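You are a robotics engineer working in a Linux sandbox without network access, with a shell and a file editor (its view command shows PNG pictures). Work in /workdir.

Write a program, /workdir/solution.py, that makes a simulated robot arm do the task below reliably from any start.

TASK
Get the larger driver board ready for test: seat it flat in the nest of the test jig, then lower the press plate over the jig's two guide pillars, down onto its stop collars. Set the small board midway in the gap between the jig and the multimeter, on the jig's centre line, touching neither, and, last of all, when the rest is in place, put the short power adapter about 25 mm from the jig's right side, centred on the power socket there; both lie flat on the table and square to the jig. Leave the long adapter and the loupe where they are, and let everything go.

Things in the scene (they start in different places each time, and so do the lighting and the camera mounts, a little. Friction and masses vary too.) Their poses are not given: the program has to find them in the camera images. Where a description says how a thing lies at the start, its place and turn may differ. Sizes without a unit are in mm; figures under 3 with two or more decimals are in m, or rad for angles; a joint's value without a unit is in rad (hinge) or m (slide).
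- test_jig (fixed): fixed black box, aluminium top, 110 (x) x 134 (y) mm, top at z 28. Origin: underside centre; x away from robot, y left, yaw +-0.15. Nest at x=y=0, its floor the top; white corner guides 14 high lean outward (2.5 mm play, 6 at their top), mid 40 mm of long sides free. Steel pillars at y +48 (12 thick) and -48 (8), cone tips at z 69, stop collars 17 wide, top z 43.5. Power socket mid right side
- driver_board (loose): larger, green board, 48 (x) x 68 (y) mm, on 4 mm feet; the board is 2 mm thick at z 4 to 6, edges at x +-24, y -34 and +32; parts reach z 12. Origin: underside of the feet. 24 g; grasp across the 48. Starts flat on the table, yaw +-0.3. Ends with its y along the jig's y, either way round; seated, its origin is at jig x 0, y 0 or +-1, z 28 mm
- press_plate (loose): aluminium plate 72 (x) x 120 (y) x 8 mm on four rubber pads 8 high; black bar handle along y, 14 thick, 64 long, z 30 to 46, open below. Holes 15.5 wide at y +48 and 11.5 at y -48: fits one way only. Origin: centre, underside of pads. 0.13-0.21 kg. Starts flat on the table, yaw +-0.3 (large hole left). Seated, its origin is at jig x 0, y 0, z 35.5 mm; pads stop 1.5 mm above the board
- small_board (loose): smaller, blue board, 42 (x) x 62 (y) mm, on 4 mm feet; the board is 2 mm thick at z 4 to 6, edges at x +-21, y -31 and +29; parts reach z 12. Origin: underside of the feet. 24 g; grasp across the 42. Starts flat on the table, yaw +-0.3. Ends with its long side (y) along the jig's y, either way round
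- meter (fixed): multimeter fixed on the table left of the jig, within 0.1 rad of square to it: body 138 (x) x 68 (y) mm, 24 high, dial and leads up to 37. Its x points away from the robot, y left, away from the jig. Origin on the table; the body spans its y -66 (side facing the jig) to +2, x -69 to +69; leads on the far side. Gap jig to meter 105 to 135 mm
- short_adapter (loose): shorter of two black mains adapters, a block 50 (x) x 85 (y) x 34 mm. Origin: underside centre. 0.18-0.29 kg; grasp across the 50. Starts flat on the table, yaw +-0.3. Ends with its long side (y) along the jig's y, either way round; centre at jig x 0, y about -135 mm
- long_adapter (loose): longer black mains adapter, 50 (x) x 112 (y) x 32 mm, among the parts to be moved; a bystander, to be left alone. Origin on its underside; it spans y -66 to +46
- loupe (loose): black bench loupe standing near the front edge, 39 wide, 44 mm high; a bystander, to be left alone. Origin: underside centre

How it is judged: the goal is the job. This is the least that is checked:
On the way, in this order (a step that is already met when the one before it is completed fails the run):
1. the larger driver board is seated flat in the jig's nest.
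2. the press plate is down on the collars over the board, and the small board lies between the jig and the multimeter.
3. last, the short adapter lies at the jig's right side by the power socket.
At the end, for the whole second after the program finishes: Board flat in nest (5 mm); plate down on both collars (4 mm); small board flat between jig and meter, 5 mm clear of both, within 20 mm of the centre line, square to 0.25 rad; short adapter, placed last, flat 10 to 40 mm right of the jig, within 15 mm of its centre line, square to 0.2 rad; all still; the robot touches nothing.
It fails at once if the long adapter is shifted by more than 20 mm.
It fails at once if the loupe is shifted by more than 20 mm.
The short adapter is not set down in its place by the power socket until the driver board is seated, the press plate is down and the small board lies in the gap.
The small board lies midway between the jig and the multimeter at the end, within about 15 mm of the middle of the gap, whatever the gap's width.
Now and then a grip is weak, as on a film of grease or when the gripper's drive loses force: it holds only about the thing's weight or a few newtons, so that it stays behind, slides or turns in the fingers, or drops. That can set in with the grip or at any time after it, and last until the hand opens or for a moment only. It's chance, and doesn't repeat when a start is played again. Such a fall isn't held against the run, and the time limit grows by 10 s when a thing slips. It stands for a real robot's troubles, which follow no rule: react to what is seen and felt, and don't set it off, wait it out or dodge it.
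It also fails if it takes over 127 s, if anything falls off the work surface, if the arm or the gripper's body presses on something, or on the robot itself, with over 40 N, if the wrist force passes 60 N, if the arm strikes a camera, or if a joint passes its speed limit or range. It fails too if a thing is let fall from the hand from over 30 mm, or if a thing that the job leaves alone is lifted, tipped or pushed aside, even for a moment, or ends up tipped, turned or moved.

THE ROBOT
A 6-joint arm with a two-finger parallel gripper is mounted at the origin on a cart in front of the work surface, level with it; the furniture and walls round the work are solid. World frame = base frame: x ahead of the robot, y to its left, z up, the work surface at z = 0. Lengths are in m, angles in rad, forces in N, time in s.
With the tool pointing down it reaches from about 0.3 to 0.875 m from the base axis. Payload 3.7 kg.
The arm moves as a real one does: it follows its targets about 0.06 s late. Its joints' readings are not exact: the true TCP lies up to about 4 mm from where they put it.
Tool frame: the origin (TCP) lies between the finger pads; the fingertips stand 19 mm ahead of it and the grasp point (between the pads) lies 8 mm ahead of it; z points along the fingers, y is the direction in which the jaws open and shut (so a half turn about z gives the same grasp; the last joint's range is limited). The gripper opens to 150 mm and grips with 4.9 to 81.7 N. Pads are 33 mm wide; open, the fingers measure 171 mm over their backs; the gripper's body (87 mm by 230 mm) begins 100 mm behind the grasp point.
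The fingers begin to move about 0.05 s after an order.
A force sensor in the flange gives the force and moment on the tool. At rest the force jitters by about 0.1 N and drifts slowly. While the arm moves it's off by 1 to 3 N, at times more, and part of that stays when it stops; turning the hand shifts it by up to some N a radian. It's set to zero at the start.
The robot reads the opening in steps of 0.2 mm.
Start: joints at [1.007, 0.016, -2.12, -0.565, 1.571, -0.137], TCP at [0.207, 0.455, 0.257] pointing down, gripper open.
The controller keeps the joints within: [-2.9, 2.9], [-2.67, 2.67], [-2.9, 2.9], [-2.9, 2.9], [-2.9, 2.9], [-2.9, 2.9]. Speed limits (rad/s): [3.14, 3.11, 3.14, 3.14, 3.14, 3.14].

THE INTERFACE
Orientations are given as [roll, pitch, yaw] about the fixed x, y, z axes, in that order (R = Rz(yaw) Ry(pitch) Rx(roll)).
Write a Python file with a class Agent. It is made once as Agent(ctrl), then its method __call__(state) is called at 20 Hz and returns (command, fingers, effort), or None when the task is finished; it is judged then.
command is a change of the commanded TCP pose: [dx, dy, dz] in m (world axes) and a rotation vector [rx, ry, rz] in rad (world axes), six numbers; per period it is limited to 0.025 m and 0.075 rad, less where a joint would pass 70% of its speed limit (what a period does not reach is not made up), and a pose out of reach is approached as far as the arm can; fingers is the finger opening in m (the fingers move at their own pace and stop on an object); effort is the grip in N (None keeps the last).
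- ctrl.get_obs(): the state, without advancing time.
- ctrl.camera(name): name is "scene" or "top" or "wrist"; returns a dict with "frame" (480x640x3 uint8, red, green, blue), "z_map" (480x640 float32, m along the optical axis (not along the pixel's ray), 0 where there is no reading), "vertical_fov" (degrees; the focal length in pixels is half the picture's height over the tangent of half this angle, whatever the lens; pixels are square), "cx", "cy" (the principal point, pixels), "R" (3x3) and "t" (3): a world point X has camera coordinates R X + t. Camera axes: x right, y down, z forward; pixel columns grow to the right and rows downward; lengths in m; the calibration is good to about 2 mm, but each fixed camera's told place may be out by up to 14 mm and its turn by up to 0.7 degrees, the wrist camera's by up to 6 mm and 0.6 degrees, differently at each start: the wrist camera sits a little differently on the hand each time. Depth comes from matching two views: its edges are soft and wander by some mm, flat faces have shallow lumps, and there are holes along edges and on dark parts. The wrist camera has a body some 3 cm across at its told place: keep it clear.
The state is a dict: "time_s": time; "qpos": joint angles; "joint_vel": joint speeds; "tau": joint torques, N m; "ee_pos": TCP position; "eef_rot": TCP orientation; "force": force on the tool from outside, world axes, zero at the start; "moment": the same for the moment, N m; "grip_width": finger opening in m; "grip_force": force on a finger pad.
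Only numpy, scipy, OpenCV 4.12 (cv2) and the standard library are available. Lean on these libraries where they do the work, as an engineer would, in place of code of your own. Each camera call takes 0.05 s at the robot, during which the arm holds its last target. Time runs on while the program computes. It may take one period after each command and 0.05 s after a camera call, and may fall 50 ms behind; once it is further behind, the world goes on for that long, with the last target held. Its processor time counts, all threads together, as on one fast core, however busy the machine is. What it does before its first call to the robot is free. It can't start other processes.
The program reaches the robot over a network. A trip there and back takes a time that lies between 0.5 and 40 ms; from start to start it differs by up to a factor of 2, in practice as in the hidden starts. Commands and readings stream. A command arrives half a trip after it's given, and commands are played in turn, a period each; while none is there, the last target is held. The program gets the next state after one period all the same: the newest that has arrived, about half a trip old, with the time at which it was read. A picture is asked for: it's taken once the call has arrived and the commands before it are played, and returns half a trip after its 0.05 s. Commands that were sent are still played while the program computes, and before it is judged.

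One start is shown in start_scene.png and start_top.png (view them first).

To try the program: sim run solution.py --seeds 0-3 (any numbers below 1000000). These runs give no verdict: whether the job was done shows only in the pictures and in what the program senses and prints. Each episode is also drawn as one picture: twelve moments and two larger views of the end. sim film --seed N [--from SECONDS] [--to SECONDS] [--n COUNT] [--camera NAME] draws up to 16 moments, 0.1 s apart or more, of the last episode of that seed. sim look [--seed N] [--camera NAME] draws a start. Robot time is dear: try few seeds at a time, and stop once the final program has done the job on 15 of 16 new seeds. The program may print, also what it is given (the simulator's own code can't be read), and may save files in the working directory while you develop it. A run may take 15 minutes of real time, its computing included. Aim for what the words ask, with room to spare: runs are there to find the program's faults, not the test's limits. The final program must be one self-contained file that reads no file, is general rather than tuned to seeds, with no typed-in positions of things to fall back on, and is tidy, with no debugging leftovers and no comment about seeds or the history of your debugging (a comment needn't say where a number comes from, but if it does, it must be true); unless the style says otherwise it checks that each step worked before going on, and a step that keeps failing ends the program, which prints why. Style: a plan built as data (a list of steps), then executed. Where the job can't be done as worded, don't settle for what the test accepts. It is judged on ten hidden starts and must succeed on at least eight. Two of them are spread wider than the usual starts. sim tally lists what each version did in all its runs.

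View /workdir/start_scene.png

View /workdir/start_top.png

```bash
cd /workdir; ls -la; sim --help; sim run --help; sim look --help; sim film --help; nproc; python3 -c "import numpy, scipy, cv2; print(numpy.__version__, scipy.__version__, cv2.__version__)"
```

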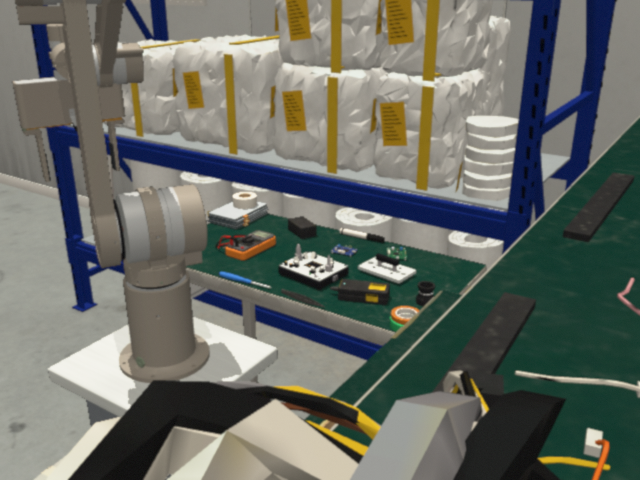

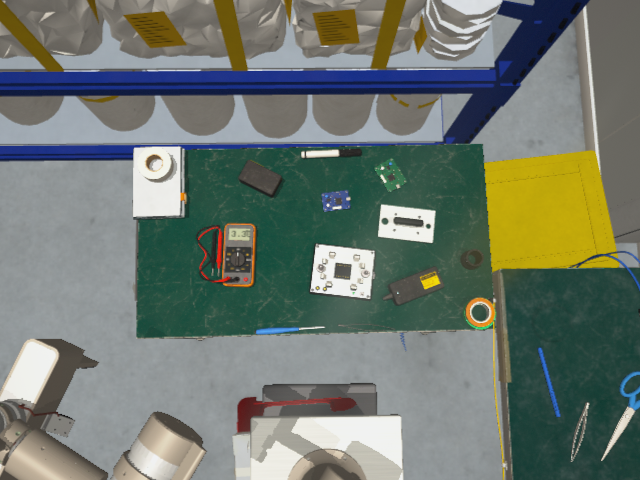

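```text
total 796
drwxr-xr-x  3 agent agent   4096 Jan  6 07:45 .
drwxr-xr-x 23 root  root    4096 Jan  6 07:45 ..
drwxr-xr-x  2 agent agent   4096 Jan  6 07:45 pics
-rw-r--r--  1 agent agent 423382 Jan  1  1970 start_scene.png
-rw-r--r--  1 agent agent 374432 Jan  1  1970 start_top.png
usage: sim [-h] {run,look,film,tally} ...

positional arguments:
  {run,look,film,tally}

options:
  -h, --help            show this help message and exit
usage: sim run [-h] [--seeds SEEDS] [--film] program

positional arguments:
  program

options:
  -h, --help     show this help message and exit
  --seeds SEEDS
  --film
usage: sim look [-h] [--seed SEED] [--camera CAMERA]

options:
  -h, --help       show this help message and exit
  --seed SEED
  --camera CAMERA
usage: sim film [-h] [--seed SEED] [--from START] [--to STOP] [--n N]
                [--camera CAMERA]

options:
  -h, --help       show this help message and exit
  --seed SEED
  --from START
  --to STOP
  --n N
  --camera CAMERA
4
2.3.5 1.16.1 4.12.0
```

```bash
cd /workdir; for s in 1 2 3; do sim look --seed $s --camera top; done; sim look --seed 1 --camera wrist; ls pics
mkdir -p data; cat > probe.py <<'E'
import numpy as np, pickle, time
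class Agent:
    def __init__(s, ctrl):
        s.c=ctrl
    def __call__(s, st):
        d={n:s.c.camera(n) for n in ('top','scene','wrist')}
        d['st']=st
        print(st)
        for n in ('top','scene','wrist'):
            print(n,{k:v for k,v in d[n].items() if k not in('frame','z_map')}, -d[n]['R'].T@d[n]['t'])
        pickle.dump(d,open('data/p%d.pkl'%int(time.time()*1000),'wb'))
        return None
E
sim run probe.py --seeds 0; ls data
```

```text
picture: /workdir/pics/look_1.png
picture: /workdir/pics/look_2.png
picture: /workdir/pics/look_3.png
picture: /workdir/pics/look_4.png
look_1.png
look_2.png
look_3.png
look_4.png
seed 0: ran (1.45 s)
  peaks (forces smoothed over 0.04 s; joint_speed as a share of its limit): {'wrist_N': 0.06, 'joint_speed': 0.0}
  printed:
    {'time_s': 0.0, 'qpos': array([ 1.00718755,  0.01617106, -2.12044291, -0.56427265,  1.57080165,
           -0.13683223]), 'joint_vel': array([ 0.00150024, -0.00346802, -0.00378664, -0.0003835 , -0.00260947,
           -0.00028533]), 'tau': array([ 9.67969173e-03, -2.11113450e+01,  1.67347684e+01, -4.76630945e+00,
           -6.79693766e-03,  4.62454998e-03]), 'ee_pos': array([0.20668472, 0.45471808, 0.25688727]), 'eef_rot': array([-3.14137663e+00,  1.52982654e-03,  1.14401994e+00]), 'force': array([0., 0., 0.]), 'moment': array([-7.20445265e-05, -1.01368950e-03,  6.13191323e-04]), 'grip_force': 0.0, 'grip_width': 0.149947}
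    top {'vertical_fov': 42.20613630090257, 'cx': 314.78511908323196, 'cy': 236.3132671030245, 'R': array([[-0.00307012, -0.99999414,  0.00151617],
           [-0.98779555,  0.00279655, -0.15573093],
           [ 0.15572578, -0.00197578, -0.98779835]]), 't': array([0.04239361, 0.53925916, 1.26925988])} [0.33515147 0.04339307 1.33768788]
    scene {'vertical_fov': 40.24434713478896, 'cx': 306.33420799252673, 'cy': 243.6338972140425, 'R': array([[ 0.54679703, -0.83647992, -0.036254  ],
           [-0.34170501, -0.18341948, -0.92173477],
           [ 0.76436294,  0.51639001, -0.38612261]]), 't': array([-0.27532847,  0.21125718,  1.25535853])} [-0.7368131  -0.83981265  0.66946364]
    wrist {'vertical_fov': 58.41321808314775, 'cx': 320.48120421014875, 'cy': 235.73409029593716, 'R': array([[ 9.10377568e-01, -4.13777752e-01,  8.09341670e-04],
           [-4.02049661e-01, -8.84108091e-01,  2.38136417e-01],
           [-9.78200059e-02, -2.17119448e-01, -9.71231379e-01]]), 't': array([0.00152832, 0.4542713 , 0.56975151])} [0.23698137 0.52596144 0.44518077]
1 run
p1799221626282.pkl
```

```bash
cd /workdir; python3 -c "
import cv2,numpy as np
im=[cv2.imread('pics/look_%d.png'%i) for i in (1,2,3,4)]
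print([i.shape for i in im])
cv2.imwrite('pics/m.png',np.vstack([np.hstack(im[:2]),np.hstack(im[2:])]))
import pickle,glob
d=pickle.load(open(glob.glob('data/p*')[0],'rb'))
c=d['top'];z=c['z_map'];f=240/np.tan(np.radians(c['vertical_fov']/2))
v,u=np.mgrid[:480,:640]
P=np.dstack([(u-c['cx'])/f*z,(v-c['cy'])/f*z,z]);W=(P-c['t'])@c['R']
h=cv2.applyColorMap(np.clip((W[...,2]+.02)/.08*255,0,255).astype('u1'),cv2.COLORMAP_TURBO);h[z==0]=0
a=np.vstack([c['frame'][130:350,120:520,::-1],h[130:350,120:520]])
cv2.imwrite('pics/t.png',cv2.resize(a,None,fx=3,fy=3,interpolation=cv2.INTER_NEAREST))
print(W[160,200],W[320,470],W[155,470],W[325,145])
"
```

View /workdir/pics/m.png

View /workdir/pics/t.png

```text
[(480, 640, 3), (480, 640, 3), (480, 640, 3), (480, 640, 3)]
[0.71743356 0.29446311 0.00289043] [ 3.64374690e-01 -2.89809786e-01  7.64875754e-05] [ 7.27992104e-01 -3.04943690e-01  5.72422950e-04] [3.55921775e-01 4.02663894e-01 3.33504030e-04]
```

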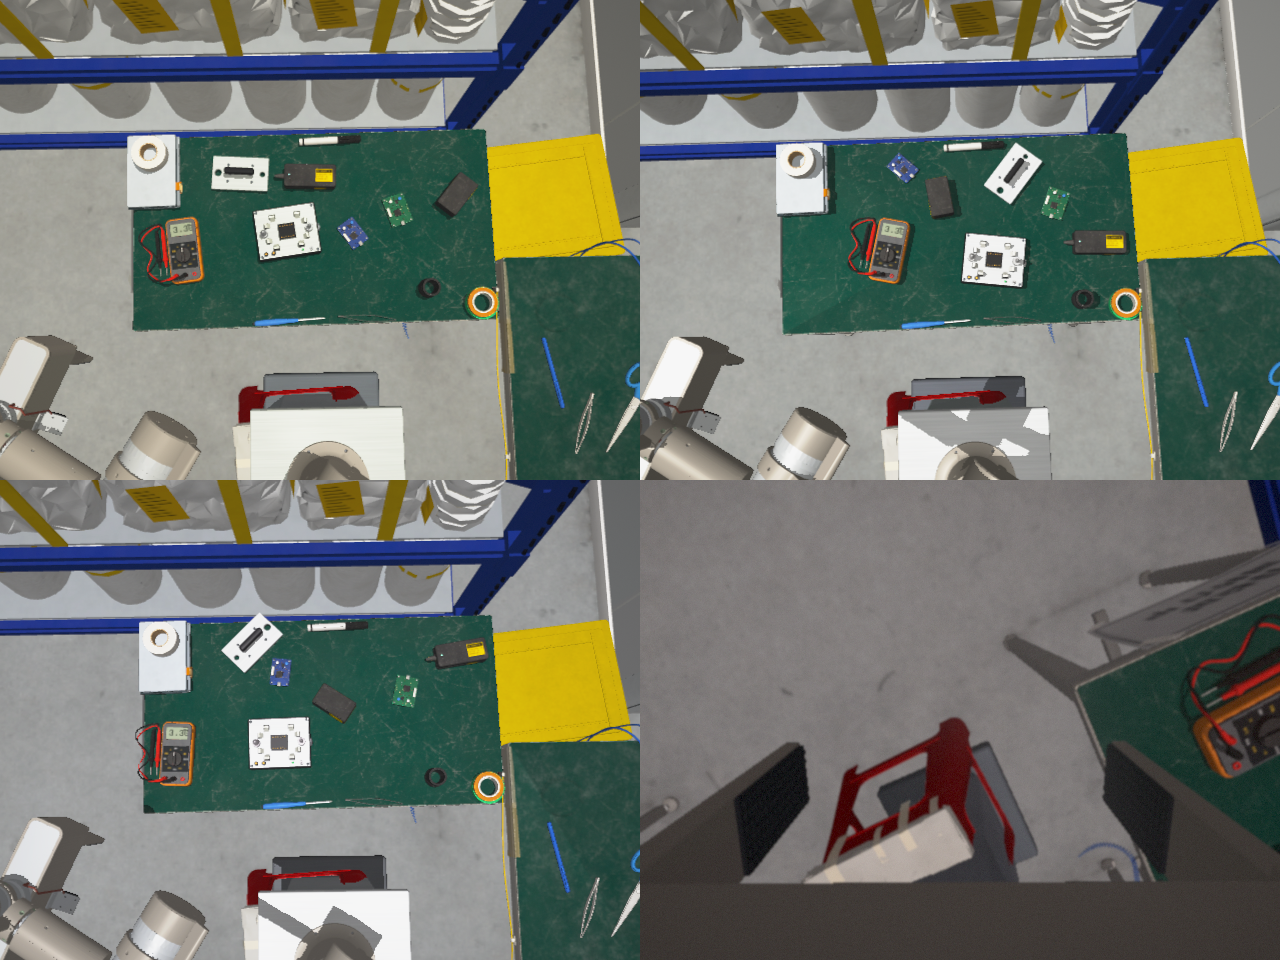

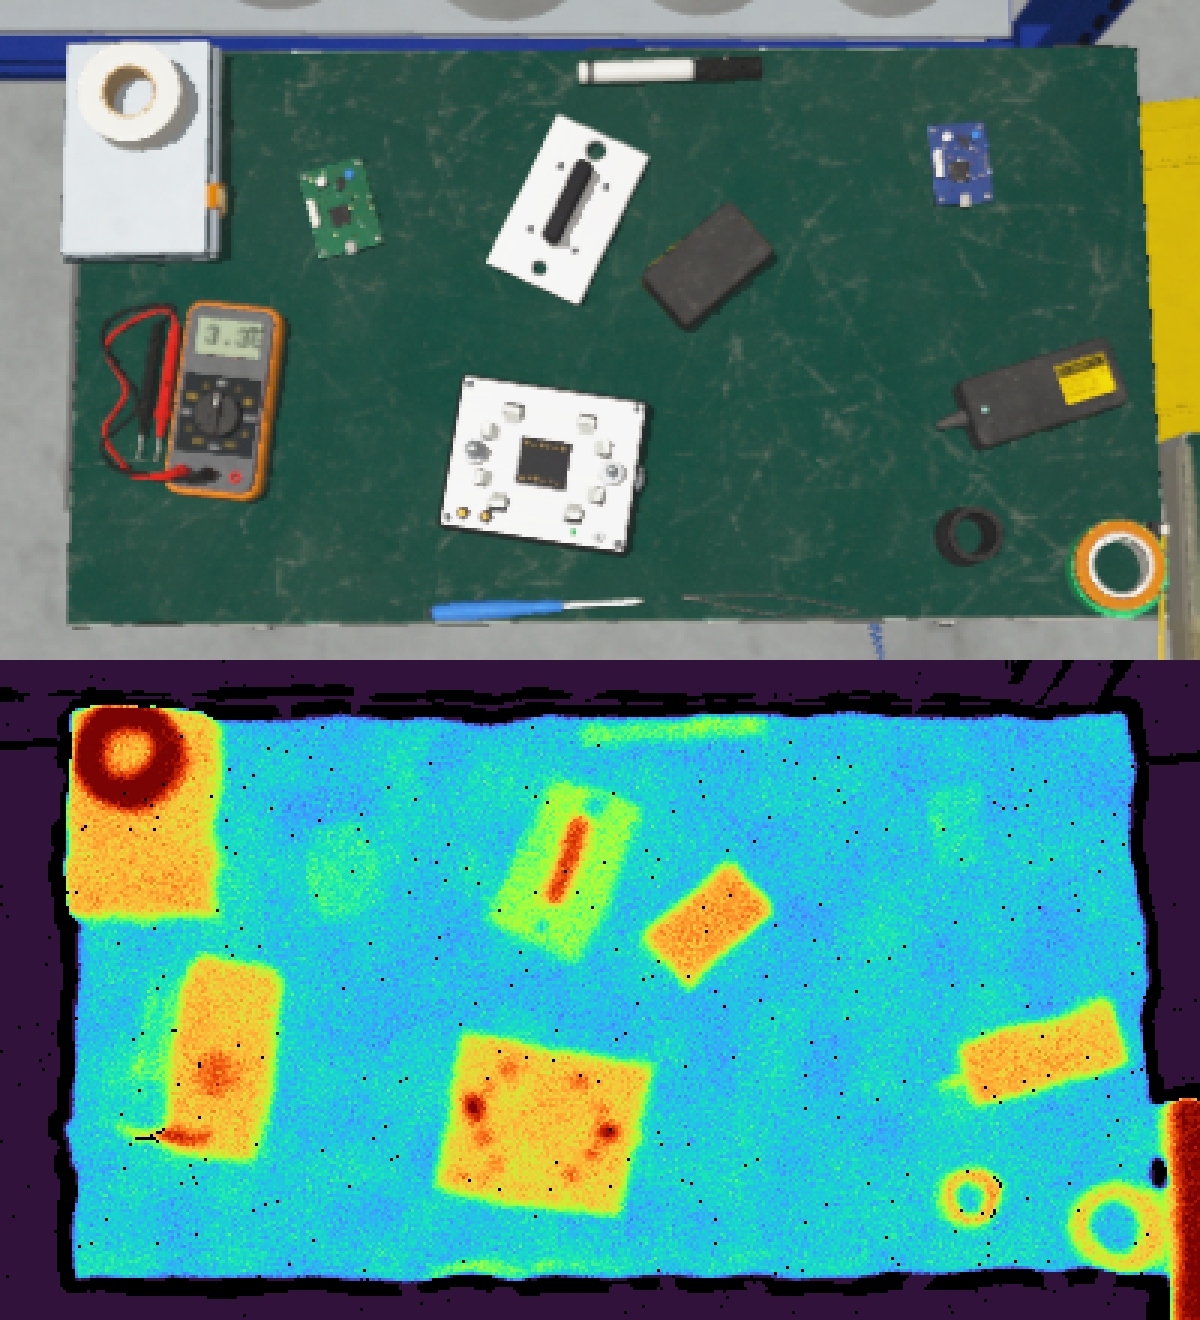

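```bash
cd /workdir; for s in $(seq 4 18); do sim look --seed $s --camera top; done >/dev/null; python3 -c "
import cv2,numpy as np
im=[cv2.imread('start_top.png')]+[cv2.imread('pics/look_%d.png'%i) for i in range(5,20)]
im=[i[115:350,115:515] for i in im]
cv2.imwrite('pics/m.png',np.vstack([np.hstack(im[k*4:k*4+4]) for k in range(4)]))
cv2.imwrite('pics/t.png',cv2.resize(cv2.imread('start_top.png')[200:340,280:500],None,fx=5,fy=5,interpolation=cv2.INTER_CUBIC))
import pickle,glob
d=pickle.load(open(glob.glob('data/p*')[0],'rb'))
c=d['top'];z=c['z_map'];f=240/np.tan(np.radians(c['vertical_fov']/2))
v,u=np.mgrid[:480,:640]
P=np.dstack([(u-c['cx'])/f*z,(v-c['cy'])/f*z,z]);W=(P-c['t'])@c['R']
np.set_printoptions(precision=3,suppress=True)
for r in range(0,150,6): print(r,W[r,320],z[r,320])
for r in range(480,640,10): print(r,W[320,r],z[320,r])
"; sim tally
```

View /workdir/pics/m.png

View /workdir/pics/t.png

```text
0 [0.905 0.031 0.342] 1.0721121
6 [0.9   0.031 0.33 ] 1.0836035
12 [0.904 0.031 0.302] 1.1115929
18 [0.906 0.031 0.278] 1.136016
24 [0.909 0.03  0.251] 1.163241
30 [0.907 0.03  0.23 ] 1.1836399
36 [0.903 0.03  0.214] 1.1987975
42 [0.897 0.03  0.201] 1.2108784
48 [0.898 0.03  0.173] 1.237875
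54 [0.901 0.029 0.14 ] 1.2711865
60 [0.905 0.029 0.104] 1.3072606
66 [0.335 0.043 1.338] 0.0
72 [0.881 0.029 0.098] 1.3097386
78 [0.868 0.029 0.097] 1.3080835
84 [0.862 0.029 0.079] 1.32581
90 [0.873 0.028 0.019] 1.3864566
96 [0.335 0.043 1.338] 0.0
102 [ 1.003  0.024 -0.388] 1.8090558
108 [ 0.989  0.023 -0.402] 1.8199081
114 [ 0.975  0.023 -0.413] 1.8291728
120 [ 0.954  0.024 -0.405] 1.8175691
126 [ 0.933  0.024 -0.398] 1.8077327
132 [ 0.917  0.024 -0.404] 1.8113418
138 [ 0.902  0.024 -0.413] 1.817583
144 [ 0.87   0.024 -0.369] 1.7688113
480 [ 0.364 -0.303  0.03 ] 1.2973071
490 [ 0.364 -0.331  0.004] 1.3228616
500 [ 0.364 -0.347  0.023] 1.3042281
510 [ 0.363 -0.365  0.032] 1.2944955
520 [ 0.363 -0.376  0.061] 1.2658111
530 [ 0.363 -0.397  0.061] 1.2664237
540 [ 0.363 -0.417  0.061] 1.2664219
550 [ 0.363 -0.439  0.056] 1.2708304
560 [ 0.363 -0.458  0.06 ] 1.2673502
570 [ 0.362 -0.476  0.066] 1.2609794
580 [ 0.362 -0.501  0.056] 1.2716334
590 [ 0.362 -0.518  0.062] 1.2649829
600 [ 0.362 -0.541  0.057] 1.2706239
610 [ 0.362 -0.56   0.06 ] 1.2675942
620 [ 0.362 -0.583  0.056] 1.2715183
630 [ 0.362 -0.601  0.059] 1.2680758
version 1, probe.py: 1 runs, on seeds 0; peak wrist force 0 N, highest fall 0 mm, largest shift of a thing to be left alone 0 mm
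The program as it stands hasn't run.
```

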